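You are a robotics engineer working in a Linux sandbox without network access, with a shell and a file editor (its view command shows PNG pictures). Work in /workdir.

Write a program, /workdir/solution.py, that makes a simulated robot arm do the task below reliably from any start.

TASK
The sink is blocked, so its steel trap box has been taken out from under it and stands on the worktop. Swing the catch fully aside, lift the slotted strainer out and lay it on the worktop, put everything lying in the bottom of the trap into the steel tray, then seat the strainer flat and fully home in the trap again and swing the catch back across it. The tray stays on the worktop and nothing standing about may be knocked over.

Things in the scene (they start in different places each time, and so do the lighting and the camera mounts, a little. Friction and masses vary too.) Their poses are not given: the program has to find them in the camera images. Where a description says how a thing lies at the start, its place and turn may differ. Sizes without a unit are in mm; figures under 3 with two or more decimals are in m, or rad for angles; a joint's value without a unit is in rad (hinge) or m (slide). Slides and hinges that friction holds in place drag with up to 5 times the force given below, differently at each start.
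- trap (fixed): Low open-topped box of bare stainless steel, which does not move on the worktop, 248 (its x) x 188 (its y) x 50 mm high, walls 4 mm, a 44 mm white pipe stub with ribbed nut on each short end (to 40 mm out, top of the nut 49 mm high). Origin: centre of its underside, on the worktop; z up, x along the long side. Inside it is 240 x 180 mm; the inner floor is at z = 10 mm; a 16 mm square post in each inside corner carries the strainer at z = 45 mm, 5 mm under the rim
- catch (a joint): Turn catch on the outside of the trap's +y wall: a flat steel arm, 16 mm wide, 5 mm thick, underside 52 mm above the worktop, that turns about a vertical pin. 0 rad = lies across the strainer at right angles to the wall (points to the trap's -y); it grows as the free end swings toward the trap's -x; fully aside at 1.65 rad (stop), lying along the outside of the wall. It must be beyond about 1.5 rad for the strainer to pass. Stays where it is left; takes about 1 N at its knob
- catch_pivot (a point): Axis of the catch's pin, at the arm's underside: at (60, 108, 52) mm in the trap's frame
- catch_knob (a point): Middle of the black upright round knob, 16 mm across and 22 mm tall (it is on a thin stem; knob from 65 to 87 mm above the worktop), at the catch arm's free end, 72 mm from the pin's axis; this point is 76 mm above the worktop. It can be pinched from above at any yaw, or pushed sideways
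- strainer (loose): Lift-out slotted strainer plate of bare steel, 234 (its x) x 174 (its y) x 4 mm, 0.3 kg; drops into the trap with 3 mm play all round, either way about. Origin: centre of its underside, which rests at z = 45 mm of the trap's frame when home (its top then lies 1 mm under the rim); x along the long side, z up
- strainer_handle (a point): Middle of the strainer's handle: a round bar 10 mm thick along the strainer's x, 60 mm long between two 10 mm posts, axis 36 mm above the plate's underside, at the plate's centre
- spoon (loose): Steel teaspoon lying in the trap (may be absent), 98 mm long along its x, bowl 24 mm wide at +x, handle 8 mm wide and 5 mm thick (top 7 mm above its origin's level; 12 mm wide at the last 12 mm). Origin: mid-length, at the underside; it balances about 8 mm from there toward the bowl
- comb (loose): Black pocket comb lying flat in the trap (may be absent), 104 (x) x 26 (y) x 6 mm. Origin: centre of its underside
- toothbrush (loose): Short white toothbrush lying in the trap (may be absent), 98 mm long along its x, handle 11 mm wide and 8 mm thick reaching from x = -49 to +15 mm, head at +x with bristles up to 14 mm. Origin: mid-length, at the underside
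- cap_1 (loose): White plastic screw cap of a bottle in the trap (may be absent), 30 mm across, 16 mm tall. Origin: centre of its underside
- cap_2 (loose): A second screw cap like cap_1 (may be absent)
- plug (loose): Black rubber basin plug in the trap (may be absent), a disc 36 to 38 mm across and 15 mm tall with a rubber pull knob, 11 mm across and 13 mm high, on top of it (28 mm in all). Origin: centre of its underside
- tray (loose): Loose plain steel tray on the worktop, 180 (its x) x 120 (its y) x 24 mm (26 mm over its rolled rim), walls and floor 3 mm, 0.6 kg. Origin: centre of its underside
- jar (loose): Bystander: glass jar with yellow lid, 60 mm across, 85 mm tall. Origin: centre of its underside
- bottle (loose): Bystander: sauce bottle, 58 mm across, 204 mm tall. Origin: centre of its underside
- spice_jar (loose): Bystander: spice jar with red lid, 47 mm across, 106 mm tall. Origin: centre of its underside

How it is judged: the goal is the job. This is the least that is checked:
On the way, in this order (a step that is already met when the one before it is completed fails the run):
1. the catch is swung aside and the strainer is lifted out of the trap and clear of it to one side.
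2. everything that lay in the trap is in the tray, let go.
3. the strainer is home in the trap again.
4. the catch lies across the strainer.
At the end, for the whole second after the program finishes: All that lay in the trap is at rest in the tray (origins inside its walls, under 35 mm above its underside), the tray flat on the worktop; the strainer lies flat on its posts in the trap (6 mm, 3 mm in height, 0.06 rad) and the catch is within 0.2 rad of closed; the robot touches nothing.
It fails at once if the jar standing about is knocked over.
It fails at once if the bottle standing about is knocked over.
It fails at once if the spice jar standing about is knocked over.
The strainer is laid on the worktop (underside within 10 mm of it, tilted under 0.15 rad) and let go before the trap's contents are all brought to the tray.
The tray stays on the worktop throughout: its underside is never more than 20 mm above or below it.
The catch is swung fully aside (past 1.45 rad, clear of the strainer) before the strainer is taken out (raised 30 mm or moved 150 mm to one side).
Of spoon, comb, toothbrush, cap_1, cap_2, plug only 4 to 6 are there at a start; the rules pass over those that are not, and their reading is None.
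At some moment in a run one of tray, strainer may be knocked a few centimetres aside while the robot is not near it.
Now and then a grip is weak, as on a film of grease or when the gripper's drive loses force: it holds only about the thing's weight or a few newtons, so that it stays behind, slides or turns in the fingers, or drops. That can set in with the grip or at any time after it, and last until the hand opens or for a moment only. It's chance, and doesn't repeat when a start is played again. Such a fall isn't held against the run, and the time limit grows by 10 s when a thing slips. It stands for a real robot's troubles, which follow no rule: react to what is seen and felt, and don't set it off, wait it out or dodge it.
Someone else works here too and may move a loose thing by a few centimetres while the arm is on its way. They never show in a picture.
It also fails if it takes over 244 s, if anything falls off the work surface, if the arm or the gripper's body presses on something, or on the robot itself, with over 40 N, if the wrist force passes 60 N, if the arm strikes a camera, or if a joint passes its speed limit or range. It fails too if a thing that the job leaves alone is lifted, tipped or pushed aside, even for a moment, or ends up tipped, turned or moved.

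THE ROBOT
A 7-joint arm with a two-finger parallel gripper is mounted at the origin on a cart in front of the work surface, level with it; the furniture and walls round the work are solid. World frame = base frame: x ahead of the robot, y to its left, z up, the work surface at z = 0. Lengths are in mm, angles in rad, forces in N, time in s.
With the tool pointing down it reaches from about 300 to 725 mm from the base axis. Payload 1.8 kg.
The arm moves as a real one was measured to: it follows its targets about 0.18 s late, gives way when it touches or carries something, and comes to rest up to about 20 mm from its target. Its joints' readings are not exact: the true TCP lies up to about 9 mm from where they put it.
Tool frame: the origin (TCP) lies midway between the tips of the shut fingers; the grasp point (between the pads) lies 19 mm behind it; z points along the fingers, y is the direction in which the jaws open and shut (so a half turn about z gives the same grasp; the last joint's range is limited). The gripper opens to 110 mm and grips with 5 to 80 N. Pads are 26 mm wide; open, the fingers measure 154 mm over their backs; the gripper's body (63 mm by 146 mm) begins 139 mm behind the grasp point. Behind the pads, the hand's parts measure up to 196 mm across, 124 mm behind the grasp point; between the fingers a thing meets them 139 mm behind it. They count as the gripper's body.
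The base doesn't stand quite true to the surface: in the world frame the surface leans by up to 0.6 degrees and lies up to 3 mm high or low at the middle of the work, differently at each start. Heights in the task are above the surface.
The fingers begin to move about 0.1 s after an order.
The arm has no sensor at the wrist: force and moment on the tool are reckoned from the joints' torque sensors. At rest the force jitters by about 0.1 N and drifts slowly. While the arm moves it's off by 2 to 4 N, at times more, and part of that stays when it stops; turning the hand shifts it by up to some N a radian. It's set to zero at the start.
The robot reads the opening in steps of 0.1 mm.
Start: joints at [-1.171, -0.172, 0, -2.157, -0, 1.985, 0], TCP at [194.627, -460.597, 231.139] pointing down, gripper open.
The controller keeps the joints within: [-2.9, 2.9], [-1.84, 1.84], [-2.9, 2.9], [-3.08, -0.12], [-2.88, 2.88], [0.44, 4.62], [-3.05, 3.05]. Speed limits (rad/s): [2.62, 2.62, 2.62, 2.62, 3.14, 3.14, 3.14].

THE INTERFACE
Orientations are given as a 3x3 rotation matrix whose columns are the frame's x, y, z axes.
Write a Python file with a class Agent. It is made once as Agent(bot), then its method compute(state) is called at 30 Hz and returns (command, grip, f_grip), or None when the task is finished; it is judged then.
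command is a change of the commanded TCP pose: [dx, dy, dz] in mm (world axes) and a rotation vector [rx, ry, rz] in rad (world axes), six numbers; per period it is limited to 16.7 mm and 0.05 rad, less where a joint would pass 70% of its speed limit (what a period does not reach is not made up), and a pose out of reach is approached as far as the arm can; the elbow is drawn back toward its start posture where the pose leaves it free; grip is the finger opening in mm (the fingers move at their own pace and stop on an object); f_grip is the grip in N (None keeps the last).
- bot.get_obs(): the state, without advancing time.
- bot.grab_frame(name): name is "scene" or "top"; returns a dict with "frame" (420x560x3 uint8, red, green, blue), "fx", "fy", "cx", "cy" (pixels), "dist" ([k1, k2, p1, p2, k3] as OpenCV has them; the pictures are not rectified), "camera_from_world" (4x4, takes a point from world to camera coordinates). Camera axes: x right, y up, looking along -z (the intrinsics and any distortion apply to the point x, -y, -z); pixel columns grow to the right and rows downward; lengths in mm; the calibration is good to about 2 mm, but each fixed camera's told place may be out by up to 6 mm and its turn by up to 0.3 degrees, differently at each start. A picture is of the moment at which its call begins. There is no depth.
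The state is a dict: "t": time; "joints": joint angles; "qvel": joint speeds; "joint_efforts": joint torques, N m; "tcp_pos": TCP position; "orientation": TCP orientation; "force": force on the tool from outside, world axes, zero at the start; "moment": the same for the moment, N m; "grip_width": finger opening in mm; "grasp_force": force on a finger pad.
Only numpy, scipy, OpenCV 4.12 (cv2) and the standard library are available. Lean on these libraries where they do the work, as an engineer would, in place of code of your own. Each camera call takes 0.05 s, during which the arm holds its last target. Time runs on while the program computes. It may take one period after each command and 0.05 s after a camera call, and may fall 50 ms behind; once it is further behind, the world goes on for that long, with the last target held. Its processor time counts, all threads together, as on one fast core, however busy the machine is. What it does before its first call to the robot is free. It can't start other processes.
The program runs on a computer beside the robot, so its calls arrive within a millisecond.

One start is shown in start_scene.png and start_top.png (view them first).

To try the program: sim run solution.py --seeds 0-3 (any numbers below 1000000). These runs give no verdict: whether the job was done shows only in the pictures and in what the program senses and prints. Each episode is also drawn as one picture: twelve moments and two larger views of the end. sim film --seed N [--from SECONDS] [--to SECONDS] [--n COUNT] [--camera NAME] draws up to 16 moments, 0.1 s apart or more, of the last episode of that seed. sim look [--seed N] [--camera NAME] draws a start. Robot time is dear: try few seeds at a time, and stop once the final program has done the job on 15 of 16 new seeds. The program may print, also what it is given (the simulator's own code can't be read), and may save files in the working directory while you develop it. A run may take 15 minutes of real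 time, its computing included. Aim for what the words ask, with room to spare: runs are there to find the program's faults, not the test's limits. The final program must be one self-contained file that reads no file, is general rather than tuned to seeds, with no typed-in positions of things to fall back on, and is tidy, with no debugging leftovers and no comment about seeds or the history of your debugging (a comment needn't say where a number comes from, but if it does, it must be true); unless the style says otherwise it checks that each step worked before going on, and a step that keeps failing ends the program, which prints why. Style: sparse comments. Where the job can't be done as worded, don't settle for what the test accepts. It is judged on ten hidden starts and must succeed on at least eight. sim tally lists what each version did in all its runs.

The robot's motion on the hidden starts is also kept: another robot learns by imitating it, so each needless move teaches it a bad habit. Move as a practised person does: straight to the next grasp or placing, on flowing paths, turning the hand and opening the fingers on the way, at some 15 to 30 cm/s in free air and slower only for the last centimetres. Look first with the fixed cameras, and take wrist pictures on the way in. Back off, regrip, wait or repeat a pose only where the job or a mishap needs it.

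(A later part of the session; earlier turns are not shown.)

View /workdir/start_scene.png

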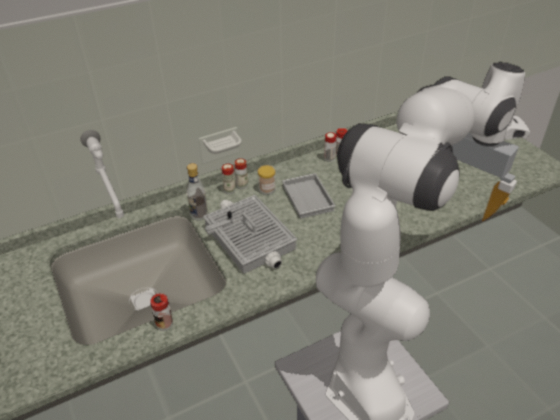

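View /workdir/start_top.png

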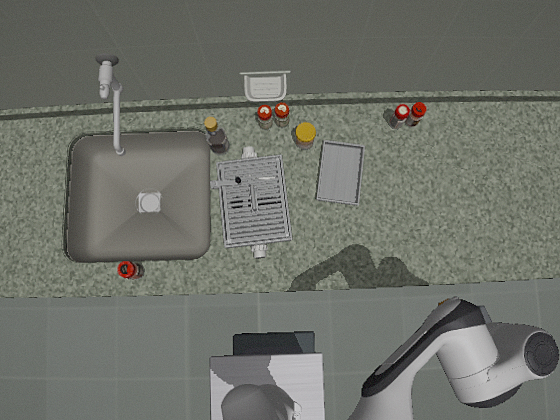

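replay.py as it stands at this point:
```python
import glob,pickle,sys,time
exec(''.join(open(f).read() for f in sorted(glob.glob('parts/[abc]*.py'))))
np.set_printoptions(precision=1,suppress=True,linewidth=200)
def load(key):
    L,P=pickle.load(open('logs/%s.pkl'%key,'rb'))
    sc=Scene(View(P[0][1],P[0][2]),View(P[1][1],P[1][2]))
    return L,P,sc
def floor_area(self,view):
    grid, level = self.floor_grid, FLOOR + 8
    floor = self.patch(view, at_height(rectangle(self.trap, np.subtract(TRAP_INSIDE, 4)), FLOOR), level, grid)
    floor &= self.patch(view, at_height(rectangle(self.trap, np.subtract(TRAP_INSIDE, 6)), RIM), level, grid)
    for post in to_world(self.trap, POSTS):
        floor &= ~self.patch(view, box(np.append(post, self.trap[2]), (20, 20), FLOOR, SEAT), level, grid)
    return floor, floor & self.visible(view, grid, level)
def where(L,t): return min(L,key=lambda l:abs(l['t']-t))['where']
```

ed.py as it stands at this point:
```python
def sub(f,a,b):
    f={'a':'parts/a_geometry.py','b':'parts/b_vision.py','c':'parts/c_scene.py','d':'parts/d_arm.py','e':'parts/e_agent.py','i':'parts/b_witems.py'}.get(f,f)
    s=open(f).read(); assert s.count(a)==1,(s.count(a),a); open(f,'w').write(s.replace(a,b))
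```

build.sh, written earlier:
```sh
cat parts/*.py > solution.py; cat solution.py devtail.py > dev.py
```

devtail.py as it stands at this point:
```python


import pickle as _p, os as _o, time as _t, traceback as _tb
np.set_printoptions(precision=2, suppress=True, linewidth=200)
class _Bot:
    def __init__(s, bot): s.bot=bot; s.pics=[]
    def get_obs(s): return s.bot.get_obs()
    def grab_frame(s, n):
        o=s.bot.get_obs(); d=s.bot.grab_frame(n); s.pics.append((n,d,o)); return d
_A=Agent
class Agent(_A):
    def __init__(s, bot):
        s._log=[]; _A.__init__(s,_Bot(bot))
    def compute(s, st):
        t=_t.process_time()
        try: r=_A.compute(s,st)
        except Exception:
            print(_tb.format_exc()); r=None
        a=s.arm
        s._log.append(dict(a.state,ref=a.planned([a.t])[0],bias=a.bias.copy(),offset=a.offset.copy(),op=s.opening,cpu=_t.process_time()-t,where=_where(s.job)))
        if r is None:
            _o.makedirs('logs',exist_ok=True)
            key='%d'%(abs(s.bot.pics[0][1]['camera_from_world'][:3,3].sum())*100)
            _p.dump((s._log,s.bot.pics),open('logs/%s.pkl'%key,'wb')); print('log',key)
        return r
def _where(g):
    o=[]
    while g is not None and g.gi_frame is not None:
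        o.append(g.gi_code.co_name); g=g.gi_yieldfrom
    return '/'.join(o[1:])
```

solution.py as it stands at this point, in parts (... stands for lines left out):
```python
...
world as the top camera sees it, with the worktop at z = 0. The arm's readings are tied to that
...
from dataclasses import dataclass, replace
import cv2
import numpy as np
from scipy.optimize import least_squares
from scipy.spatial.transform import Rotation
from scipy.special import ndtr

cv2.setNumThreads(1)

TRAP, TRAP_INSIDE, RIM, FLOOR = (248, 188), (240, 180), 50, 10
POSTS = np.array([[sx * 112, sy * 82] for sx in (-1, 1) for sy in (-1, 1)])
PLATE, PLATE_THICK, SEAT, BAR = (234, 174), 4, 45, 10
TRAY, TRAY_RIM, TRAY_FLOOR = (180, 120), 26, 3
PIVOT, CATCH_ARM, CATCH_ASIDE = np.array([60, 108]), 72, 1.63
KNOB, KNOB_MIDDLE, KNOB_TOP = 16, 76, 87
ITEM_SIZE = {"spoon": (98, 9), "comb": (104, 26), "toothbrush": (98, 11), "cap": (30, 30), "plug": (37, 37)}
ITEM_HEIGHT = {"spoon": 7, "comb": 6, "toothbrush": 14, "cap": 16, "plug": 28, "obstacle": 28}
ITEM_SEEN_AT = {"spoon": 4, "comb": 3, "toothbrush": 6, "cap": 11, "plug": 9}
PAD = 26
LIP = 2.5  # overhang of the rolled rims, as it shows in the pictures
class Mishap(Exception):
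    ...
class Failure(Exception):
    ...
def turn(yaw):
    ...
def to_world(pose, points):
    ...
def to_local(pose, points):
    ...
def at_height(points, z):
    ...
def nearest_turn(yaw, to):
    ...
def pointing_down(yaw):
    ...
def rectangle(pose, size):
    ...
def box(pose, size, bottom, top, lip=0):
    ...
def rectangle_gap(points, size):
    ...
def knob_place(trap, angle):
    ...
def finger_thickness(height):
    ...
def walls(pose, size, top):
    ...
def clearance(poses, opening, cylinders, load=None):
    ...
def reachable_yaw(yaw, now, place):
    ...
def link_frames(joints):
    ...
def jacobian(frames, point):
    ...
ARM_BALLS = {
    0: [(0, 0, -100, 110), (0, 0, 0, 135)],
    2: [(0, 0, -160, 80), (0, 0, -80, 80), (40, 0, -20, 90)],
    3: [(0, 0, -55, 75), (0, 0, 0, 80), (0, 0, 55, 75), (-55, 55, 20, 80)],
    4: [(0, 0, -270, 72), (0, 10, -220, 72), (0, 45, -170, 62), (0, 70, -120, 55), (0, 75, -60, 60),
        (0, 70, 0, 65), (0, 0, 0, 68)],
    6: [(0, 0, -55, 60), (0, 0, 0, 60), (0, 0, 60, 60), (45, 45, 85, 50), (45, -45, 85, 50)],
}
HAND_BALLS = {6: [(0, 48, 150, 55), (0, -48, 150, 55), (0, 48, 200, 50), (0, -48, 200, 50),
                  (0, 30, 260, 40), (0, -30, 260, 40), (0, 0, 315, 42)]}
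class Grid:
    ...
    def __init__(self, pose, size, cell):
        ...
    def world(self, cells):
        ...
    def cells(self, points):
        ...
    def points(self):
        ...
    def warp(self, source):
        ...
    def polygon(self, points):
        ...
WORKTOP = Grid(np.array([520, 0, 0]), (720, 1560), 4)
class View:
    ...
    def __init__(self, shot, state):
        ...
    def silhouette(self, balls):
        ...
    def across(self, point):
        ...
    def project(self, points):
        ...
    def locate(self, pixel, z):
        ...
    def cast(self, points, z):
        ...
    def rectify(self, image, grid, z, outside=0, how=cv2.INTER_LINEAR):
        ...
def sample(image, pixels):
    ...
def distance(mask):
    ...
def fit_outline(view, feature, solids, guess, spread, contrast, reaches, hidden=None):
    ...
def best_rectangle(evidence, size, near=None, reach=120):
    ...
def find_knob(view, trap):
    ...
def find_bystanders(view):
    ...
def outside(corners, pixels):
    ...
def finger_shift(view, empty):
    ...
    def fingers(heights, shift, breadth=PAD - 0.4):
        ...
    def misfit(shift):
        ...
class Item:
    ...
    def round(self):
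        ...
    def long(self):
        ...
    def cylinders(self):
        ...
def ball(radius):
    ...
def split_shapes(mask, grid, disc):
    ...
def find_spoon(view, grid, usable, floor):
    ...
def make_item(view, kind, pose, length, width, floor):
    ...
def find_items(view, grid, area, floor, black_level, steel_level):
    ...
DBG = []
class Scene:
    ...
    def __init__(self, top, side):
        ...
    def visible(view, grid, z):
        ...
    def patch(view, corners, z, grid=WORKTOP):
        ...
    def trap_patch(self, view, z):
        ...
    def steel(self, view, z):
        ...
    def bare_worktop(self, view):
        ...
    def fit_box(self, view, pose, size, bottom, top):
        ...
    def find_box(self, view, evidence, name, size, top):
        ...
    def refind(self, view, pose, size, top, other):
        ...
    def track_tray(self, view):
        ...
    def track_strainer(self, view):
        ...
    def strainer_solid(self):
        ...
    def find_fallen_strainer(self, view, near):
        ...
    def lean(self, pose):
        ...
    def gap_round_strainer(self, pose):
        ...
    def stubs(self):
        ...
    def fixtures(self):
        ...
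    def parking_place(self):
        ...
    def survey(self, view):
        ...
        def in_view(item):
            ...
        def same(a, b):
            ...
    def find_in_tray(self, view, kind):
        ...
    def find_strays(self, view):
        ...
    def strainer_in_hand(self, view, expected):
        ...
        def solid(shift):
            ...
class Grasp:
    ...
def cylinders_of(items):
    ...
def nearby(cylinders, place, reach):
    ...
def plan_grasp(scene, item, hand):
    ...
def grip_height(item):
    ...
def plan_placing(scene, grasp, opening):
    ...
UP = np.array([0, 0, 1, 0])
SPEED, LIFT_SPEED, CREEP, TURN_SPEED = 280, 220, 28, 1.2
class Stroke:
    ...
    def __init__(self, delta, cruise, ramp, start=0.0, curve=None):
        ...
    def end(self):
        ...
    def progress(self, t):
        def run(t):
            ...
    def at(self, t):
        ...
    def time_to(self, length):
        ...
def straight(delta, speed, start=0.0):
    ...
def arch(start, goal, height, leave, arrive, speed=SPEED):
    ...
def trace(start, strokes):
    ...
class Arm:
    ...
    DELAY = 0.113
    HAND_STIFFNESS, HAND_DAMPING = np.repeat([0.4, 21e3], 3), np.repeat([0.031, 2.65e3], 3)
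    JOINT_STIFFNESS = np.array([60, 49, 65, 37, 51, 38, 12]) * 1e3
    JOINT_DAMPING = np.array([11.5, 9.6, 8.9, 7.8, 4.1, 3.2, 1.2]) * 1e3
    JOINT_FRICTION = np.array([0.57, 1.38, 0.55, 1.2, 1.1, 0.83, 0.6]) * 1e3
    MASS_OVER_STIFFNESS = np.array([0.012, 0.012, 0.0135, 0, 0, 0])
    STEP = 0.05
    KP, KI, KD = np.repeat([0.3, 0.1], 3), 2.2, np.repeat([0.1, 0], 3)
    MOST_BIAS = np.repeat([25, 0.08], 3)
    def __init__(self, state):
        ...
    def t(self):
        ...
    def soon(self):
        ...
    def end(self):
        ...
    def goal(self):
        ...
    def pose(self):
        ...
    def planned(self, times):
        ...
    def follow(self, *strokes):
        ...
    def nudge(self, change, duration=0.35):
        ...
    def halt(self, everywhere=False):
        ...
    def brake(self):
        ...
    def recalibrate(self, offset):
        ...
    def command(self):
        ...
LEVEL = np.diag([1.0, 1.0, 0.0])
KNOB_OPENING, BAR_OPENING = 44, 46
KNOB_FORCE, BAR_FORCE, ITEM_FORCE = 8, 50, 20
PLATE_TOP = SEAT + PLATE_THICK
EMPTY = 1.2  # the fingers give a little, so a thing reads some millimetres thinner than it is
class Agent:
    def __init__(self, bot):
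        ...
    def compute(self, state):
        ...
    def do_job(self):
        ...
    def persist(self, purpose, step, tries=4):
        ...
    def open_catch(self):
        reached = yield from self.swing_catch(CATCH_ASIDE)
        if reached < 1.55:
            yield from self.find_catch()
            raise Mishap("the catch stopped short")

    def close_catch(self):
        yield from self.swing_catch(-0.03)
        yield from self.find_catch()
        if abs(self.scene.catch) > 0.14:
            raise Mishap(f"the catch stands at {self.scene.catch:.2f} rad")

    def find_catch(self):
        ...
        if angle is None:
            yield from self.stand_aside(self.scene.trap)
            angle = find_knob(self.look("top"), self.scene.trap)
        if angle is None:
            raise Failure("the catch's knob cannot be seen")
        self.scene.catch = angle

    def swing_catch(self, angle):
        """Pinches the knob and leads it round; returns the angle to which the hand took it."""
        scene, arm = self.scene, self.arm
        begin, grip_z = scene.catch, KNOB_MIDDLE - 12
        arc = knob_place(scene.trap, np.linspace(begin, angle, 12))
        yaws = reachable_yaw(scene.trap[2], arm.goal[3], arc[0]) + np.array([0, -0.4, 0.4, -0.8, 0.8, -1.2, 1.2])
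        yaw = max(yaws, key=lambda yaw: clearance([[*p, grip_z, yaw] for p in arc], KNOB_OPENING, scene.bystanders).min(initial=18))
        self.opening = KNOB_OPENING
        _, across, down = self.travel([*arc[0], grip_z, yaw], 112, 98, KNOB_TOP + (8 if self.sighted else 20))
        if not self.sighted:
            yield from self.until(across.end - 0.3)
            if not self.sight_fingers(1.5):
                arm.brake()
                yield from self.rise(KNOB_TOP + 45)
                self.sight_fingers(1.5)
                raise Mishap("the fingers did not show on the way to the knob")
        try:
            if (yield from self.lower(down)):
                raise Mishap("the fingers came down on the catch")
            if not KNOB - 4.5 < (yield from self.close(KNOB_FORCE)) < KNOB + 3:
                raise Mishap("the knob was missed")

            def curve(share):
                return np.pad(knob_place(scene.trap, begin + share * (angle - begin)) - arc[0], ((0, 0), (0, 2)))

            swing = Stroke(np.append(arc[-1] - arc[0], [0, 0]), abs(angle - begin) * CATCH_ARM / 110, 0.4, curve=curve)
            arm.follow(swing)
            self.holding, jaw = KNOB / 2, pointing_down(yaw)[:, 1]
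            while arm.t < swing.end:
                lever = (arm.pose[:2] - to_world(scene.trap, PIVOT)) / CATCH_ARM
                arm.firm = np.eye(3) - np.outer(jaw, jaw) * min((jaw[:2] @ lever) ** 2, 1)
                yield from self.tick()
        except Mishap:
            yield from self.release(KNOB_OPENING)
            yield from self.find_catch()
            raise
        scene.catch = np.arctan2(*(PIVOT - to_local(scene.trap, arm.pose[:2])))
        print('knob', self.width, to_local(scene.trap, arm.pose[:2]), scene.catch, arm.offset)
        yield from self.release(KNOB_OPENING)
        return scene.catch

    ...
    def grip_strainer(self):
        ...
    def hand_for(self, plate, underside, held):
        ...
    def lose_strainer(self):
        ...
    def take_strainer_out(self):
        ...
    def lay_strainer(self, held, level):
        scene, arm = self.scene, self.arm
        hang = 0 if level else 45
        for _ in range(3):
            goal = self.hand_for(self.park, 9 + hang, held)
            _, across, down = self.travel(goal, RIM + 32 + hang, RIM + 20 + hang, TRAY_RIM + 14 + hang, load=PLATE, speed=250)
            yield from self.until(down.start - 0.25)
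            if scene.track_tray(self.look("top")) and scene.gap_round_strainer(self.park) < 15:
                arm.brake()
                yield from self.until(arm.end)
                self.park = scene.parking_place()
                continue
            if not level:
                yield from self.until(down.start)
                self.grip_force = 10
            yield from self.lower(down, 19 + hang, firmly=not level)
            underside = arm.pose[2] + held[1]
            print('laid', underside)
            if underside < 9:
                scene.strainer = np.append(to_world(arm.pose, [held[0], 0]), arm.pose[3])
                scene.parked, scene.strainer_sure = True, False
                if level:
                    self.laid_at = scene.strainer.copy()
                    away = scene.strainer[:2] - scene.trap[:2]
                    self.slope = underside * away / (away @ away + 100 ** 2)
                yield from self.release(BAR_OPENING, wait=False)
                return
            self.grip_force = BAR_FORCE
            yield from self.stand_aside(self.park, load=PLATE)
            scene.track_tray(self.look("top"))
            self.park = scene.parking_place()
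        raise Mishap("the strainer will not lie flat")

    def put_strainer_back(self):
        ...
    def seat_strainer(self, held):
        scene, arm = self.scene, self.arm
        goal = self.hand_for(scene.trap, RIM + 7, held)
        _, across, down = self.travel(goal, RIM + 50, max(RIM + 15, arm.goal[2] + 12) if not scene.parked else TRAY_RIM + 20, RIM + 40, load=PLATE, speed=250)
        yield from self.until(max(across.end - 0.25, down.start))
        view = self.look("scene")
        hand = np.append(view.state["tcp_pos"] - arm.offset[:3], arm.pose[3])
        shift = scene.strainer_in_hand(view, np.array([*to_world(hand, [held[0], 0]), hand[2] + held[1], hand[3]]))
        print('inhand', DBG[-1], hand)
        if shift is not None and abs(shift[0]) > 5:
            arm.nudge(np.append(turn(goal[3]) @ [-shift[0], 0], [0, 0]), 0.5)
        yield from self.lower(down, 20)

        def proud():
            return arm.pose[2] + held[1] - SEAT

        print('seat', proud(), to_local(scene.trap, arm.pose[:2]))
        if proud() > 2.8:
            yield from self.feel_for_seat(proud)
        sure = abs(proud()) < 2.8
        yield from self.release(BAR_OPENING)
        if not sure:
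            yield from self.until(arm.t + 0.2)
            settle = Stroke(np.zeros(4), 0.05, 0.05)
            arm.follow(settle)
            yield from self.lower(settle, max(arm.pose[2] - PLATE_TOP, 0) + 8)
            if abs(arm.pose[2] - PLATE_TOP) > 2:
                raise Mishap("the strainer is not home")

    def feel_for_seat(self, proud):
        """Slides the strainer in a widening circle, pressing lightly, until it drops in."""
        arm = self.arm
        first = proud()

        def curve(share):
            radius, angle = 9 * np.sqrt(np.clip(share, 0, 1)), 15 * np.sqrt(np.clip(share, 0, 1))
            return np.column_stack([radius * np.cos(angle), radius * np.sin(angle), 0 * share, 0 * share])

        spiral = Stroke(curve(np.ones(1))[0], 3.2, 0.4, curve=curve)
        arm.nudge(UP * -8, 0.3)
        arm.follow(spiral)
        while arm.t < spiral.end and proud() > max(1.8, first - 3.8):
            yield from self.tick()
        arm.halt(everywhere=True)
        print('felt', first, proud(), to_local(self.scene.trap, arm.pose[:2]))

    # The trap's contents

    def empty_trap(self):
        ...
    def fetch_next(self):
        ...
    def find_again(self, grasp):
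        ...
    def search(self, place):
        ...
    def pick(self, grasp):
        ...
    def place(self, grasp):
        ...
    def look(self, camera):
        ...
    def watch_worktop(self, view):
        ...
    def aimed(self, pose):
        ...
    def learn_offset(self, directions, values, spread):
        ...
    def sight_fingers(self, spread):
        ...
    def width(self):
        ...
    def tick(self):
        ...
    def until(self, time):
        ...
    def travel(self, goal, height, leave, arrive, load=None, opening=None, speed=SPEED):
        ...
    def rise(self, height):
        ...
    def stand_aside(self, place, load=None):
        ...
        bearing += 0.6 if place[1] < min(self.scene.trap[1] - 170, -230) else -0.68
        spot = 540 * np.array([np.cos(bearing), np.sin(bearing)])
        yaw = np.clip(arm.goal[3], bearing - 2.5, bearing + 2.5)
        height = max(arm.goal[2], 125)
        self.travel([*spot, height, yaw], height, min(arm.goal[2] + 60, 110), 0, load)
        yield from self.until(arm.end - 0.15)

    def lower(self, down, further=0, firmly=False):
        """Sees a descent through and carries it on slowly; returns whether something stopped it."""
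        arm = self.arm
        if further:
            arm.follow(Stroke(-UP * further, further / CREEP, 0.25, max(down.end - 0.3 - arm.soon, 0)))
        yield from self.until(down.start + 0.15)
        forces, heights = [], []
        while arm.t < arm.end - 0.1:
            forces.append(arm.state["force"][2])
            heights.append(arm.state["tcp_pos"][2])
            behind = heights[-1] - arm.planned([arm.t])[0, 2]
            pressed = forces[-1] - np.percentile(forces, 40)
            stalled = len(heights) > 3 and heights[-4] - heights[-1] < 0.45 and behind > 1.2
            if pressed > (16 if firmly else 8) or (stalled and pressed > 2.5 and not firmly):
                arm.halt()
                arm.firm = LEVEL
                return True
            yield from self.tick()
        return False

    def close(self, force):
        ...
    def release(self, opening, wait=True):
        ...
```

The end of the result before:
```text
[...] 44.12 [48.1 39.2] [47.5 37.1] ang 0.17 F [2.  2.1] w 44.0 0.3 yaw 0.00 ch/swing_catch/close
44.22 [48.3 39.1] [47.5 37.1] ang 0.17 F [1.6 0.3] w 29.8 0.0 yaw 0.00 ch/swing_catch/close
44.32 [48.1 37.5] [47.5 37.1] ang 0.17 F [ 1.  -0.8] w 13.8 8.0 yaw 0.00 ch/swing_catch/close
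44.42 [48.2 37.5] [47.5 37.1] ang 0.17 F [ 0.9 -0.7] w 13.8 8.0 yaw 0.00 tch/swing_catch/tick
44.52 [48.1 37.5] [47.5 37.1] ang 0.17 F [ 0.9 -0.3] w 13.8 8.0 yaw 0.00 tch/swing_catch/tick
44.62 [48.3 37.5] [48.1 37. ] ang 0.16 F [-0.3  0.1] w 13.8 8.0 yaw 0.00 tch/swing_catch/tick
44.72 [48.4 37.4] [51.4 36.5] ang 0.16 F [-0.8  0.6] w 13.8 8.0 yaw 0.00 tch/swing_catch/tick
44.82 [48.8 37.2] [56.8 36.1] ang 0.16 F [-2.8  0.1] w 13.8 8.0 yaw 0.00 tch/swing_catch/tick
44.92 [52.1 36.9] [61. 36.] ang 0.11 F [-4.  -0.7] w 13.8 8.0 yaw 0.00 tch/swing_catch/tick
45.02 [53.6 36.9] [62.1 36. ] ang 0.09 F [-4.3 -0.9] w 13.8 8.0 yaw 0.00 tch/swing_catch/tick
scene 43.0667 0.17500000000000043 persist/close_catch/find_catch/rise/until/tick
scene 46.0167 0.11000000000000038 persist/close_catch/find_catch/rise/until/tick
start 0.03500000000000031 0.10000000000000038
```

```bash
cd /workdir; cat > t4.py <<'E'
from replay import *
ims=[]
for key in sys.argv[1:]:
    L,P,sc=load(key); print(key,sc.trap)
    for n,d,o in P[2:]:
        w=where(L,o['t'])
        if 'seat_strainer' in w and n=='scene':
            v=View(d,o); v.eye=v.eye-sc.side_shift
            l=min(L,key=lambda l:abs(l['t']-o['t']))
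            R=o['orientation']; hand=np.append(o['tcp_pos']-l['offset'][:3],np.arctan2(R[1,0],R[0,0]))
            ex=hand+[0,0,-5.5,0]
            print(sc.strainer_in_hand(v,ex),DBG[-1])
            px=v.project(box(ex[[0,1,3]],PLATE,ex[2],ex[2]+4)); c=px.mean(0).astype(int)
            im=cv2.resize(d['frame'][c[1]-50:c[1]+50,c[0]-65:c[0]+65,::-1],None,fx=5,fy=5,interpolation=cv2.INTER_CUBIC)
            for p in px[4:]: cv2.circle(im,tuple(((p-c+[65.5,50.5])*5).astype(int).tolist()),2,(0,0,255),-1)
            ims.append(im)
    for l in [l for l in L if 'seat_strainer' in l['where']][-45::3]:
        p=(l['tcp_pos']-l['offset'][:3]); r=(l['ref'][:3]-l['offset'][:3])
        print('%.2f'%l['t'],to_local(sc.trap,p[:2]),'%.1f %.1f'%(p[2],r[2]),to_local(sc.trap,r[:2]),'F',l['force'],l['grip_width'],l['orientation'][:2,2]*1000)
cv2.imwrite('/tmp/a.png',np.hstack(ims))
E
python t4.py 190734 191548 195166; python - <<'E'
import os; os.chdir('/workdir')
from replay import *
for f in sorted(glob.glob('starts/*.pkl')):
    s=pickle.load(open(f,'rb')); v=View(s['top'],s['obs']); sc=Scene(v,View(s['scene'],s['obs']))
    print(f[-7:-4],sc.trap.round(2).tolist(),sc.tray.round(2).tolist(),sc.catch.round(2))
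E
```

View /tmp/a.png

```text
190734 [544.6 -59.4   0.2]
[ 6.8  0.7 -1.8] (array([ 6.8,  0.7, -1.8]), array([2.1, 1.2, 1.8]), np.float64(0.2789115646258503))
41.01 [ 40.5 -98.8] 120.7 120.0 [  41.5 -100.9] F [ 3.1  6.1 -2.5] 6.063000000000001 [-2.8  4.7]
41.11 [ 31.3 -75.9] 120.4 120.0 [ 32.1 -77.8] F [ 3.2  5.  -2.2] 6.063000000000001 [-2.1  3.8]
41.21 [ 21.8 -53.3] 120.2 120.0 [ 22.7 -54.6] F [ 2.9  6.5 -1.7] 6.063000000000001 [-1.4  1.7]
41.31 [ 12.7 -32.5] 120.0 120.0 [ 13.8 -32.5] F [ 2.8  7.8 -2.1] 6.063000000000001 [-1.5 -1.5]
41.41 [  6.6 -16.5] 115.7 116.9 [  6.7 -15.1] F [1.  8.4 1.2] 6.063000000000001 [ 3.2 -4.6]
41.56 [ 1.2 -2.9] 91.6 92.7 [ 1.4 -1.8] F [ 2.3  8.2 -0.9] 6.063000000000001 [ 6.9 -2.4]
41.66 [-1.7  0.4] 74.1 73.0 [ 0.6 -0. ] F [ 0.9  7.8 -3.3] 6.063000000000001 [-1.8  3. ]
41.76 [-2.   0.7] 63.4 63.1 [0.5 0. ] F [ 2.5  7.7 -2. ] 6.063000000000001 [-7.6  6.7]
41.86 [-1.9 -0.5] 58.0 60.7 [-1.2  0. ] F [ 2.5  7.  -3.2] 6.063000000000001 [-5.2  6.2]
41.96 [-4.4 -0.9] 55.2 58.1 [-4.5  0. ] F [ 2.8  8.4 -2.1] 6.063000000000001 [-2.3  4.2]
42.06 [-5.  -0.2] 54.3 55.3 [-7.3 -0. ] F [ 2.8  8.5 -0.9] 6.063000000000001 [2.7 2.6]
42.16 [-5.1  0.2] 52.7 52.5 [-8.2  0. ] F [ 3.5  7.7 -1.1] 6.063000000000001 [5.6 1.6]
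42.26 [-5.1  0.1] 51.1 49.7 [-8.2  0. ] F [ 3.   8.2 -0.8] 6.063000000000001 [8.6 0.7]
42.36 [-4.8  0.2] 49.7 46.9 [-8.2  0. ] F [3.6 8.3 3.5] 6.063000000000001 [8.8 0.3]
42.46 [-4.8  0.1] 49.5 49.5 [-8.2  0. ] F [2.2 8.8 7. ] 6.063000000000001 [ 8.6 -0.5]
191548 [609.3 -44.   -0.2]
[ 2.2 -0.1  1. ] (array([ 2.2, -0.1,  1. ]), array([3.5, 1. , 2.5]), np.float64(0.18518518518518517))
37.35 [   2.2 -150.2] 119.6 120.0 [   2.9 -150.3] F [ 2.9 -0.5 -1.8] 6.063000000000001 [-0.8 -0.3]
37.45 [   1.6 -125.3] 119.6 120.0 [   2.4 -125.3] F [ 1.9  0.1 -1.4] 6.063000000000001 [-1.1 -0.3]
37.55 [   0.8 -100.5] 119.6 120.0 [   1.8 -100.3] F [ 2.1  0.2 -1.8] 6.063000000000001 [-2.  -0.4]
37.65 [  0.2 -75.7] 119.6 120.0 [  1.3 -75.3] F [ 2.8  0.3 -1.6] 6.063000000000001 [-3.  -0.6]
37.75 [ -0.2 -51.2] 119.7 120.0 [  0.7 -50.4] F [ 2.   0.9 -3. ] 6.063000000000001 [-2.9 -0.9]
37.85 [ -0.7 -29.5] 119.4 119.8 [  0.2 -27.9] F [ 1.9  1.2 -0.8] 6.063000000000001 [-1.1 -0.9]
37.95 [  0.8 -13.9] 112.2 113.4 [ -0.1 -11.5] F [2.5 0.3 0.5] 6.063000000000001 [ 7.7 -2.7]
38.10 [-1.2 -2.7] 84.7 85.3 [-0.4 -0.8] F [ 1.4  2.1 -1.9] 6.063000000000001 [ 7.4 -1.3]
38.20 [-3.2 -1.2] 69.5 68.3 [-0.4 -0. ] F [ 1.8 -0.2 -3.4] 6.063000000000001 [-2.3  2.7]
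38.30 [-2.  -1.2] 62.2 62.1 [-0.4 -0. ] F [ 3.3  0.9 -2.3] 6.063000000000001 [-5.3  4.8]
38.40 [ 0.  -1.4] 58.2 60.1 [-0.4 -0. ] F [ 1.8 -0.2 -2. ] 6.063000000000001 [-1.4  4.8]
38.50 [ 0.3 -1.2] 56.3 57.3 [-0.4 -0. ] F [ 0.4  0.3 -1. ] 6.063000000000001 [0.2 3.6]
38.60 [ 0.5 -0.7] 55.5 54.5 [-0.4 -0. ] F [ 1.8 -0.5 -0.7] 6.063000000000001 [1.8 2. ]
38.70 [ 1.  -0.4] 54.1 51.7 [-0.4 -0. ] F [2.  0.3 0.2] 6.063000000000001 [4.2 0.7]
38.80 [ 1.6 -0.4] 52.5 52.6 [-0.4 -0. ] F [1.5 0.5 2.1] 6.063000000000001 [ 6.1 -0.3]
195166 [549.9 -77.5   0. ]
[ 0.9 -0.3  1.1] (array([ 0.9, -0.3,  1.1]), array([2.4, 1.2, 2. ]), np.float64(0.2867132867132867))
38.44 [ -26.5 -139.3] 99.8 100.0 [ -25.3 -139.4] F [-4.  -4.8 -2.1] 2.8200000000000003 [-1.8 -0.2]
38.54 [ -22.  -114.6] 99.7 100.0 [ -20.8 -114.8] F [-4.6 -4.4 -2.2] 2.8200000000000003 [-2.1 -0.2]
38.64 [-17.5 -90. ] 99.7 100.0 [-16.3 -90.2] F [-3.9 -6.1 -1.6] 2.8200000000000003 [-2.3  0.3]
38.74 [-13.2 -65.8] 99.8 100.0 [-11.8 -65.6] F [-4.9 -5.2 -2. ] 2.8200000000000003 [-3.1 -0.2]
38.84 [ -8.9 -42.6] 99.7 100.0 [ -7.3 -41.5] F [-6.2 -3.5 -1.5] 2.8200000000000003 [-4.  -1.2]
38.94 [ -5.  -22.7] 99.7 100.0 [ -3.6 -21.1] F [-3.6 -5.1 -2.1] 2.8200000000000003 [-3.9 -0.5]
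39.09 [-0.4 -6.8] 94.8 95.8 [-0.4 -3.6] F [-5.9 -5.   1.4] 2.8200000000000003 [ 4.8 -4. ]
39.19 [-0.1 -3.7] 81.6 82.2 [ 0.3 -0.2] F [-5.3 -4.2 -1. ] 2.8200000000000003 [ 7.2 -7.4]
39.29 [-2.3 -1.4] 68.9 67.6 [0.3 0. ] F [-5.1 -5.3 -2.4] 2.8200000000000003 [-1.5 -2.4]
39.39 [-2.1 -1.4] 62.0 61.7 [0.3 0. ] F [-5.  -4.7 -2.3] 2.8200000000000003 [-4.8  0.7]
39.49 [-0.5 -2.4] 57.6 59.2 [0.3 0. ] F [-5.9 -5.4 -1.3] 2.8200000000000003 [-2.2  1.2]
39.59 [ 0.  -2.2] 55.2 56.4 [0.3 0. ] F [-6.9 -4.7 -1.4] 2.8200000000000003 [-1.9  0.8]
39.69 [ 0.2 -1.4] 54.1 53.6 [0.3 0. ] F [-6.5 -3.8 -1.8] 2.8200000000000003 [-1.4 -0.4]
39.79 [ 0.4 -1.1] 52.0 50.8 [0.3 0. ] F [-5.9 -3.9 -0.8] 2.8200000000000003 [ 0.2 -1.3]
39.89 [ 0.2 -1.3] 49.7 49.9 [0.3 0. ] F [-8.  -4.   4.6] 2.8200000000000003 [ 0.5 -1.9]
s00 [543.14, -119.61, -0.2] [576.52, -337.09, 2.91] 0.13
s01 [544.61, -59.44, 0.18] [550.86, -449.74, 1.56] 0.06
s02 [577.82, -43.12, -0.16] [589.9, -309.68, 1.97] 0.1
s03 [594.77, -36.89, 0.03] [501.87, -326.58, 2.13] 0.03
s04 [554.58, -33.49, -0.17] [536.41, -308.33, 0.31] 0.1
s05 [613.87, -29.47, -0.09] [552.44, -431.69, 0.0] 0.03
s06 [568.65, 43.25, -0.05] [561.49, -293.96, 2.79] 0.17
s07 [589.17, 18.24, -0.11] [526.54, -311.88, 1.53] 0.07
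s08 [543.38, -115.85, 0.11] [584.34, -364.75, 2.24] 0.15
s09 [603.45, -10.98, 0.11] [506.6, -421.37, 2.42] 0.14
s10 [566.67, -102.42, -0.14] [530.85, -365.72, 1.87] 0.05
s11 [609.32, -44.04, -0.19] [484.49, -273.72, 1.38] 0.04
s12 [588.62, 18.65, -0.13] [517.47, -237.82, 1.18] 0.11
s13 [618.84, -33.63, -0.1] [622.34, -268.43, 2.24] 0.07
s14 [527.22, -43.04, 0.15] [610.62, -322.37, 2.83] 0.1
s15 [505.38, -44.58, -0.18] [568.93, -344.52, 0.7] 0.11
s16 [584.1, -42.28, -0.06] [515.09, -426.91, 2.25] 0.13
s17 [506.18, -167.57, -0.05] [548.14, -395.04, 2.72] 0.06
s18 [569.36, -40.91, -0.17] [634.65, -305.46, 1.29] 0.16
s19 [573.5, -11.99, -0.17] [524.62, -300.91, 2.7] 0.03
s20 [549.95, -77.47, 0.01] [529.84, -394.29, 2.29] 0.05
s21 [537.17, 68.49, -0.17] [585.46, -324.0, 1.72] 0.13
s22 [527.66, 17.06, 0.06] [515.45, -452.44, 1.69] 0.09
s23 [515.36, -78.18, -0.16] [505.83, -333.17, 1.21] 0.1
```

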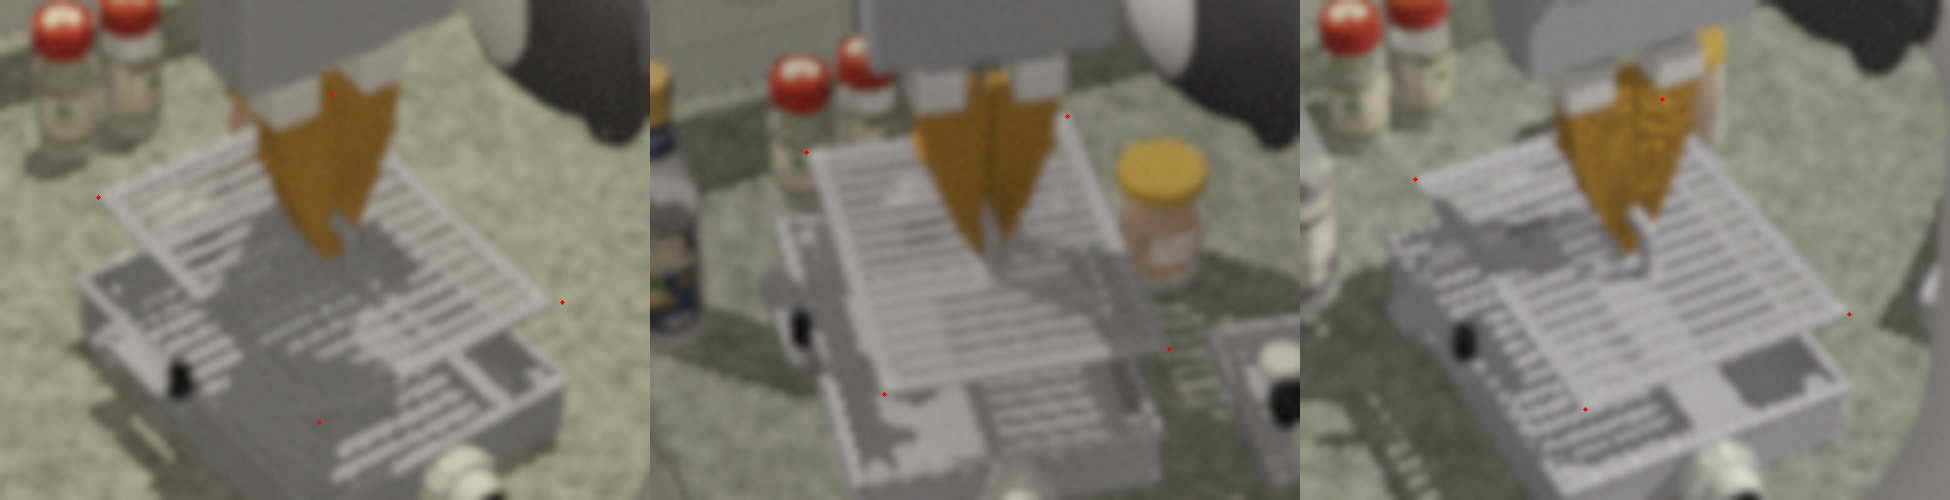

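```bash
cd /workdir; python - <<'E'
from ed import sub
sub('a','np.array([60, 108]), 72, 1.63','np.array([60, 108]), 72, 1.65')
sub('e','''        reached = yield from self.swing_catch(CATCH_ASIDE)
        if reached < 1.55:''','''        if (yield from self.swing_catch(CATCH_ASIDE + 0.06, turning=False)) < 1.55:''')
sub('e','yield from self.swing_catch(-0.03)','yield from self.swing_catch(-0.07, turning=True)')
sub('e','''    def swing_catch(self, angle):
        """Pinches the knob and leads it round; returns the angle to which the hand took it."""
        scene, arm = self.scene, self.arm
        begin, grip_z = scene.catch, KNOB_MIDDLE - 12
        arc = knob_place(scene.trap, np.linspace(begin, angle, 12))
        yaws = reachable_yaw(scene.trap[2], arm.goal[3], arc[0]) + np.array([0, -0.4, 0.4, -0.8, 0.8, -1.2, 1.2])
        yaw = max(yaws, key=lambda yaw: clearance([[*p, grip_z, yaw] for p in arc], KNOB_OPENING, scene.bystanders).min(initial=18))
        self.opening = KNOB_OPENING
        _, across, down = self.travel([*arc[0], grip_z, yaw], 112, 98, KNOB_TOP + (8 if self.sighted else 20))
''','''    def swing_catch(self, angle, turning):
        """Pinches the knob and leads it round; returns the angle to which the hand took it.

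        The knob rolls along the pads unless the hand turns with it, so the swing is to end
        with the knob pushed squarely by one pad.
        """
        scene, arm = self.scene, self.arm
        begin = scene.catch

        def curve(share):
            angles = begin + share * (angle - begin)
            return np.column_stack([knob_place(scene.trap, angles) - knob, 0 * share, (begin - angles) * turning])

        def room(start):
            return clearance(start + curve(np.linspace(0, 1, 12)), KNOB_OPENING, scene.bystanders).min(initial=18)

        knob = knob_place(scene.trap, begin)
        square = reachable_yaw(scene.trap[2] + np.pi / 2 - (begin if turning else angle), 0, knob)
        start = max((np.append(knob, [KNOB_MIDDLE - 12, square + change]) for change in (0, -0.4, 0.4, -0.8, 0.8, -1.2)), key=room)
        self.opening = KNOB_OPENING
        _, across, down = self.travel(start, 112, 98, KNOB_TOP + (8 if self.sighted else 20))
''')
sub('e','''
            def curve(share):
                return np.pad(knob_place(scene.trap, begin + share * (angle - begin)) - arc[0], ((0, 0), (0, 2)))

            swing = Stroke(np.append(arc[-1] - arc[0], [0, 0]), abs(angle - begin) * CATCH_ARM / 110, 0.4, curve=curve)
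            arm.follow(swing)
            self.holding, jaw = KNOB / 2, pointing_down(yaw)[:, 1]
            while arm.t < swing.end:
                lever = (arm.pose[:2] - to_world(scene.trap, PIVOT)) / CATCH_ARM
''','''            swing = Stroke(curve(np.ones(1))[0], abs(angle - begin) / (TURN_SPEED if turning else 1.5), 0.4, curve=curve)
            arm.follow(swing)
            self.holding = KNOB / 2
            while arm.t < swing.end:
                jaw = arm.state["orientation"][:, 1]
                lever = (arm.pose[:2] - to_world(scene.trap, PIVOT)) / CATCH_ARM
''')
sub('e','def lower(self, down, further=0, firmly=False):','def lower(self, down, further=0, press=2.5):')
sub('e','if pressed > (16 if firmly else 8) or (stalled and pressed > 2.5 and not firmly):','if pressed > press + (0 if stalled else 5.5):')
sub('e','19 + hang, firmly=not level)','19 + hang, press=2.5 if level else 11)')
sub('e','yield from self.lower(down, 20)','yield from self.lower(down, 22, press=5.5)')
sub('devtail.py','''d=s.bot.grab_frame(n); s.pics.append((n,d,o)); return d''','''d=s.bot.grab_frame(n); s.pics.append((n,d,o))
        import sys as _s
        if EXTRA and n=='top' and _s._getframe(2).f_code.co_name in('empty_trap','fetch_next'):
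            o=s.bot.get_obs(); s.pics.append(('scene',s.bot.grab_frame('scene'),o))
        return d''')
sub('devtail.py','class _Bot:','EXTRA=True\nclass _Bot:')
E
sh build.sh; sim run dev.py --seeds 6,8,15,22 | sed 's/array//g;s/, dtype=float32//g;s/np.float64//g' | cut -c1-260
```

```text
seed 6: ran (58.4 s, 0.4 s of it while the program computed)
  peaks (forces smoothed over 0.04 s; joint_speed as a share of its limit): {'wrist_N': 15.54, 'joint_speed': 0.57}; upsets: ['tray knocked at 18.4 s']
  printed:
    knob 13.818 [-22.52 109.16] 1.5848199759022348 [11.74 -3.44  1.24  0.  ]
    touch [569.09  46.19  54.17  -0.05] [568.65  43.25  58.    -0.05]
    bar 6.063000000000001 -1.351142288615082 [ 6.8  -0.77  6.29  0.  ]
    laid 0.7464435990186722
    items 11.35 [('plug', 37, 37, True, ([-70.,  51.])), ('comb', 104, 26, True, ([ 65., -28.])), ('cap', 30, 30, True, ([-32.,  69.])), ('toothbrush', 98, 11, True, ([112.,  10.])), ('toothbrush', 65, 18, True, ([  7., -15.])), ('toothbrush', 65, 19, True, ([
    grasp comb [630.14   2.56  10.    -1.8 ] 44 6.7
      down [-1.18 -2.41 -0.34  0.  ]
      width 23.547 20.1323334153858
    strainer moved [ 497.64 -506.04   -0.25] True
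    stretch [ 490.92 -507.56   -0.24] [ 497.64 -506.04   -0.25]
      placed [-34.    -0.     4.5   -3.14] -1.1067947512707832
    items 17.15 [('plug', 37, 37, True, ([-70.,  51.])), ('cap', 30, 30, True, ([-26.,  70.])), ('toothbrush', 98, 11, True, ([110.,  10.])), ('toothbrush', 61, 18, True, ([  8., -13.])), ('cap', 47, 17, True, ([-43.,  60.])), ('spoon', 98, 9, True, ([-74., -6
    grasp toothbrush [575.96  29.73  14.    -1.8 ] 36.042248334127365 29.1
      down [-2.51 -3.12  0.18  0.01]
      width 5.781000000000001 19.809981978182805
    tray moved [ 574.18 -237.43    2.79] True
      placed [ 50.   -35.     8.5   -4.71] 11.740901162664509
    items 21.5833 [('spoon', 98, 9, True, ([-74., -62.])), ('plug', 37, 37, True, ([-70.,  51.])), ('cap', 30, 30, True, ([-33.,  71.])), ('toothbrush', 98, 11, True, ([111.,  11.])), ('toothbrush', 61, 20, True, ([-18.,  63.]))] [([0.61, 0.95])] True
    grasp plug [501.29  97.09  14.    -2.36] 47 0.2
      down [-1.92 -1.57 -0.27  0.  ]
      width 31.584 19.999980870634317
      placed [50.   35.    8.5  -4.71] 2.8655000079596
    items 26.4833 [('spoon', 98, 9, True, ([-74., -62.])), ('cap', 30, 30, True, ([-34.,  70.])), ('toothbrush', 98, 11, True, ([111.,  10.])), ('toothbrush', 98, 11, True, ([-35.,  64.]))] [([0.62, 1.23])] True
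    grasp spoon [492.2  -10.74  10.    -1.58] 27 -0.4
      down [-1.81 -0.88 -1.35 -0.  ]
      width 7.755000000000001 20.424385000078473
      placed [-19.   -31.     4.5   -3.14] 4.937859746902726
    items 31.0833 [('toothbrush', 98, 11, True, ([110.,  36.])), ('toothbrush', 98, 11, True, ([-52.,  65.]))] [([0.61, 0.93])] True
    grasp toothbrush [490.11 109.48  10.     0.05] 21 -5.3
      down [-1.55 -2.09 -1.05 -0.  ]
      width 0.42300000000000004 0.7060925639234483
    36.2 s, while trying to bring a thing to the tray: the toothbrush was missed
    items 36.1833 [('cap', 30, 30, True, ([-38.,  70.])), ('toothbrush', 98, 11, True, ([110.,  35.])), ('toothbrush', 98, 11, True, ([-52.,  63.])), ('spoon', 98, 9, True, ([25., 45.]))] [([0.59, 1.  ])] False
    grasp spoon [600.24  86.85  10.     0.  ] 23 6.2
      down [-0.01  0.04 -0.5   0.  ]
      width 0.42300000000000004 0.028200296914064893
    41.4 s, while trying to bring a thing to the tray: the spoon was missed
    items 41.4 [('cap', 30, 30, True, ([-30.,  70.])), ('toothbrush', 98, 11, True, ([110.,  36.])), ('toothbrush', 98, 11, True, ([-36.,  65.]))] [([0.61, 0.97])] True
    grasp toothbrush [515.72 107.25  10.     0.13] 21 -4.0
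      down [ 0.97 -0.92 -0.22 -0.  ]
      width 0.42300000000000004 0.11125411025204812
    46.6 s, while trying to bring a thing to the tray: the toothbrush was missed
    items 46.6167 [('cap', 30, 30, True, ([-37.,  70.])), ('toothbrush', 98, 11, True, ([111.,  10.])), ('toothbrush', 98, 11, True, ([-53.,  62.])), ('spoon', 98, 9, True, ([22., 45.]))] [([0.61, 1.01])] True
    grasp spoon [597.33  87.53  10.     0.03] 23 5.2
      down [-0.08 -0.01 -0.52  0.  ]
      width 0.42300000000000004 0.03318633769118673
    51.8 s, while trying to bring a thing to the tray: the spoon was missed
    items 51.8333 [('cap', 30, 30, True, ([-35.,  70.])), ('toothbrush', 98, 11, True, ([112.,  10.])), ('toothbrush', 98, 11, True, ([-49.,  63.]))] [([0.61, 0.95])] True
    grasp toothbrush [492.36 107.87  10.     0.03] 21 -4.4
      down [ 0.7  -0.77 -0.41 -0.  ]
      width 0.42300000000000004 0.20188583046547137
    57.0 s, while trying to bring a thing to the tray: the toothbrush was missed
    Stopped: could not bring a thing to the tray: the toothbrush was missed
    log 198313
seed 8: ran (68.22 s, 0.52 s of it while the program computed)
  peaks (forces smoothed over 0.04 s; joint_speed as a share of its limit): {'wrist_N': 20.02, 'joint_speed': 0.38}; upsets: ['tray was moved 16 mm at 8.7 s', 'strainer knocked at 14.0 s']
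  printed:
    knob 13.818 [-19.36 113.47] 1.6396756558861558 [ 7.25 -4.85  0.94  0.  ]
    touch [ 543.74 -114.     51.56    0.11] [ 543.38 -115.85   58.      0.11]
    bar 6.063000000000001 -1.8982915050181008 [ 5.15 -3.85  3.48  0.  ]
    tray moved [ 594.04 -350.99    2.25] False
    laid 2.020648774740783
    items 10.7667 [('comb', 104, 26, True, ([ 70., -33.])), ('cap', 30, 30, True, ([97., 38.])), ('cap', 30, 30, True, ([ 99., -52.])), ('cap', 30, 30, True, ([100., -15.])), ('cap', 30, 30, True, ([ 36., -36.])), ('cap', 30, 30, True, ([41., 17.])), ('toothbr
    grasp toothbrush [592.52 -54.55  10.     0.47] 25 -0.3
      down [-0.27 -0.1  12.98 -0.  ]
    strainer moved [ 483.46 -487.35   -0.86] False
    16.0 s, while trying to bring a thing to the tray: the fingers came down on something by the toothbrush
    items 16.0417 [('comb', 104, 26, True, ([ 70., -33.])), ('cap', 30, 30, True, ([99., 35.])), ('cap', 30, 30, True, ([ 99., -52.])), ('cap', 30, 30, True, ([100., -15.])), ('toothbrush', 98, 11, True, ([ 20., -36.])), ('cap', 32, 17, True, ([ 87., -75.])), 
    grasp toothbrush [ 567.68 -148.84   10.      1.05] 29 8.8
      down [-0.46  0.13  4.99 -0.  ]
      width 0.42300000000000004 1.0588715138146654
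    stretch [ 474.34 -556.68   -0.87] [ 483.71 -486.58   -0.87]
    20.8 s, while trying to bring a thing to the tray: the toothbrush was missed
    items 20.7833 [('comb', 104, 26, True, ([ 70., -33.])), ('cap', 30, 30, True, ([99., 37.])), ('cap', 30, 30, True, ([ 99., -52.])), ('cap', 30, 30, True, ([100., -15.])), ('cap', 30, 30, True, ([43., 21.])), ('cap', 30, 30, True, ([ 38., -40.])), ('toothbr
    grasp toothbrush [ 553.46 -165.19   10.      0.94] 29 2.1
      down [-0.01 -0.43  5.71  0.  ]
    25.3 s, while trying to bring a thing to the tray: the fingers came down on something by the toothbrush
    items 25.3167 [('comb', 104, 26, True, ([ 70., -33.])), ('cap', 30, 30, True, ([99., 37.])), ('cap', 30, 30, True, ([ 99., -52.])), ('cap', 30, 30, True, ([100., -15.])), ('cap', 30, 30, True, ([ 37., -39.])), ('cap', 30, 30, True, ([42., 17.])), ('toothbr
    grasp spoon [ 536.88 -108.76   10.      1.8 ] 23 7.9
      down [ 0.02 -0.6   0.01  0.  ]
      width 8.46 19.989900961518288
      placed [-19.    31.     4.5   -3.14] -0.32747317117331143
    items 31.5833 [('comb', 104, 26, True, ([ 70., -33.])), ('cap', 30, 30, True, ([-84.,  12.])), ('cap', 30, 30, True, ([ 11., -60.])), ('cap', 30, 30, True, ([-64., -45.])), ('cap', 30, 30, True, ([-46.,  58.])), ('cap', 30, 30, True, ([-44.,  -5.])), ('cap
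    grasp cap [ 534.24 -145.65   14.     -1.37] 48 -3.8
      down [-2.62 -1.03 -0.72  0.01]
      width 0.42300000000000004 0.0
    36.4 s, while trying to bring a thing to the tray: the cap was missed
    items 36.35 [('comb', 104, 26, True, ([ 70., -33.])), ('cap', 30, 30, True, ([99., 36.])), ('cap', 30, 30, True, ([ 99., -52.])), ('cap', 30, 30, True, ([39., 19.])), ('cap', 30, 30, True, ([100., -15.])), ('cap', 30, 30, True, ([ 37., -39.])), ('toothbrus
    grasp toothbrush [542.89 -75.24  10.    -0.95] 29 7.3
      down [ 0.26 -0.54 -0.2  -0.  ]
      width 25.521 20.03253611150285
      placed [ 6.    0.    4.5  -3.14] -0.7936115231073355
    items 41.35 [('comb', 104, 26, True, ([ 70., -33.])), ('toothbrush', 98, 11, True, ([-21., -82.])), ('cap', 32, 17, True, ([ 87., -75.])), ('cap', 30, 30, True, ([-12.,  58.])), ('cap', 30, 30, True, ([-68., -24.])), ('cap', 30, 30, True, ([ 28., -42.])), 
    grasp cap [ 478.65 -147.18   14.      0.2 ] 48 2.9
      down [-2.74  0.54 -1.31 -0.01]
      width 0.42300000000000004 0.0
    46.1 s, while trying to bring a thing to the tray: the cap was missed
    items 46.0833 [('comb', 104, 26, True, ([ 70., -33.])), ('cap', 30, 30, True, ([99., 37.])), ('cap', 30, 30, True, ([ 99., -52.])), ('cap', 30, 30, True, ([ 35., -36.])), ('cap', 30, 30, True, ([100., -15.])), ('cap', 30, 30, True, ([41., 16.])), ('toothbr
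    grasp cap [ 582.55 -147.84   14.     -0.39] 40 -0.1
      down [-0.46 -0.4  -0.28  0.  ]
      width 0.42300000000000004 0.0
    51.3 s, while trying to bring a thing to the tray: the cap was missed
    items 51.3167 [('comb', 104, 26, True, ([ 70., -33.])), ('cap', 30, 30, True, ([99., 37.])), ('cap', 30, 30, True, ([ 99., -52.])), ('cap', 30, 30, True, ([ 35., -40.])), ('cap', 30, 30, True, ([100., -15.])), ('cap', 30, 30, True, ([41., 14.])), ('toothbr
    grasp cap [ 582.24 -151.19   14.     -0.39] 48 -1.3
      down [-0.39 -0.3  -0.28 -0.  ]
      width 0.42300000000000004 0.0
    56.5 s, while trying to bring a thing to the tray: the cap was missed
    items 56.4833 [('comb', 104, 26, True, ([ 70., -33.])), ('cap', 30, 30, True, ([99., 37.])), ('cap', 30, 30, True, ([ 99., -52.])), ('cap', 30, 30, True, ([ 35., -37.])), ('cap', 30, 30, True, ([40., 19.])), ('cap', 30, 30, True, ([100., -15.])), ('toothbr
    grasp cap [ 582.23 -149.15   14.     -0.39] 40 0.0
      down [-0.4  -0.33 -0.12 -0.  ]
      width 0.42300000000000004 0.0
    61.7 s, while trying to bring a thing to the tray: the cap was missed
    items 61.6667 [('comb', 104, 26, True, ([ 70., -33.])), ('cap', 30, 30, True, ([99., 37.])), ('cap', 30, 30, True, ([ 35., -37.])), ('cap', 30, 30, True, ([ 99., -52.])), ('cap', 30, 30, True, ([100., -15.])), ('cap', 30, 30, True, ([40., 15.])), ('toothbr
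    grasp cap [ 582.78 -148.51   14.     -0.39] 40 -0.2
      down [-0.37 -0.29 -0.12 -0.  ]
      width 0.42300000000000004 0.0
    66.8 s, while trying to bring a thing to the tray: the cap was missed
    Stopped: could not bring a thing to the tray: the cap was missed
    log 189518
seed 15: ran (102.9 s, 0.5 s of it while the program computed)
  peaks (forces smoothed over 0.04 s; joint_speed as a share of its limit): {'wrist_N': 12.28, 'joint_speed': 0.4}; upsets: ['strainer knocked at 74.8 s']
  printed:
    5.8 s, while trying to open the catch: it slipped out of the fingers
    knob 13.818 [-12.68 113.59] 1.6476007556122865 [ 0.74 -2.43  0.18  0.  ]
    touch [506.26 -43.68  49.07  -0.18] [505.38 -44.58  58.    -0.18]
    bar 7.050000000000001 -1.109001928417476 [ 1.76 -4.54  0.3   0.  ]
    laid 10.14039881989164
    laid 9.939984102572812
    laid 9.962010709663366
    fallen [ 520.1  -143.7    -0.18] [ 517.87 -145.45   -0.12] False
    27.8 s, while trying to lay the strainer on the worktop: the strainer will not lie flat
    touch [ 515.18 -163.69   58.31   -0.12] [ 514.71 -162.6    69.     -0.12]
    bar 2.6790000000000003 -1.6954692135445906 [ 1.76 -4.54  0.3   0.  ]
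    laid 11.134223079915607
    laid 11.234857169732454
    laid 10.865793406043199
    51.1 s, while trying to lay the strainer on the worktop: the strainer will not lie flat
    touch [ 517.12 -165.7    56.28   -0.12] [ 514.71 -162.6    69.     -0.12]
    bar 2.6790000000000003 -1.1229001387580237 [ 1.76 -4.54  0.3   0.  ]
    tray moved [ 567.79 -354.27    0.64] True
    laid 10.88724058243496
    laid 10.991567685488125
    laid 10.495293014503428
    tray moved [ 568.54 -359.02    0.58] True
    fallen [ 515.34 -159.82    0.02] [ 553.52 -169.11    0.02] False
    75.6 s, while trying to lay the strainer on the worktop: the strainer will not lie flat
    touch [ 552.11 -182.97   51.9     0.02] [ 551.09 -182.29   69.      0.02]
    bar 2.8200000000000003 0.05178372178278399 [ 1.76 -4.54  0.3   0.  ]
    laid 9.429271185808854
    laid 9.420446648701734
    laid 9.391603516692062
    fallen [ 515.41 -159.39   -0.18] [ 512.25 -169.09   -0.12] False
    101.4 s, while trying to lay the strainer on the worktop: the strainer will not lie flat
    Stopped: could not lay the strainer on the worktop: the strainer will not lie flat
    log 192665
seed 22: ran (44.86 s, 0.23 s of it while the program computed)
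  peaks (forces smoothed over 0.04 s; joint_speed as a share of its limit): {'wrist_N': 14.74, 'joint_speed': 0.5}
  printed:
    knob 13.536000000000001 [-20.92 112.02] 1.620448899272562 [ 4.4  -2.12  0.5   0.  ]
    touch [528.01  19.15  50.25   0.05] [527.66  17.06  58.     0.06]
    bar 6.063000000000001 -1.982437991444747 [ 4.68 -1.47  1.64  0.  ]
    laid 0.7225251736170577
    items 10.2583 [('plug', 37, 37, True, ([-69.,  48.])), ('comb', 104, 26, True, ([ 64., -32.])), ('spoon', 98, 9, False, ([ -2., -37.]))] [([0.99, 2.28])] False
    grasp plug [456.26  60.9   14.    -0.98] 51 4.4
      down [-2.44 -1.21 -0.57  0.  ]
      width 32.994 20.000565857626498
    stretch [ 479.27 -223.04    0.06] [ 482.56 -223.02    0.05]
      placed [50.    0.    8.5  -2.75] -1.130696336161476
    items 15.5917 [('comb', 104, 26, True, ([ 65., -32.])), ('spoon', 98, 9, True, ([ -2., -37.]))] [([0.98, 2.35])] True
    grasp spoon [527.74 -14.99  10.    -1.52] 27 22.1
      down [-1.63 -1.09 -0.33  0.  ]
      width 5.4990000000000006 20.24733058657148
      placed [-19.   -31.     4.5   -3.14] 1.3633461442595154
    items 21.3583 [('comb', 104, 26, True, ([ 65., -32.])), ('spoon', 98, 9, True, ([-69., -34.]))] [([0.58, 1.75])] True
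    grasp comb [593.94 -11.22  10.    -1.54] 44 6.4
      down [-0.8  -1.2  -0.06 -0.  ]
      width 23.547 20.404078220972224
      placed [-24.     0.     4.5   -3.14] 0.7053625643865589
    items 27.325 [('spoon', 98, 9, True, ([-69., -34.]))] [([0.58, 1.76])] True
    grasp spoon [460.43 -25.37  10.    -1.54] 27 9.9
      down [-1.92 -1.21 -0.43 -0.  ]
      width 8.742 20.170150704943808
      placed [-29.    31.     4.5   -3.14] 0.6012411918694536
    items 33.225 [] [([0.56, 0.71])] True
    touch [ 477.54 -222.78    4.7     0.04] [ 479.33 -223.01   12.62    0.05]
    bar 6.063000000000001 0.5657441621452761 [ 4.68 -1.47  1.64  0.  ]
    inhand (([ 8.19,  0.65, -1.41]), ([2.31, 1.11, 2.04]), (0.31756756756756754)) [524.57   6.88  96.84   0.06]
    seat -0.2649594319087285 [-6.83  0.05]
    knob 13.818 [63.51 33.95] -0.0474112338355126 [ 4.68 -1.47  1.64  0.  ]
    log 197806
seed 6 drawn, picture: /workdir/pics/film_43_6.png
seed 8 drawn, picture: /workdir/pics/film_43_8.png
seed 15 drawn, picture: /workdir/pics/film_43_15.png
seed 22 drawn, picture: /workdir/pics/film_43_22.png
4 run
```

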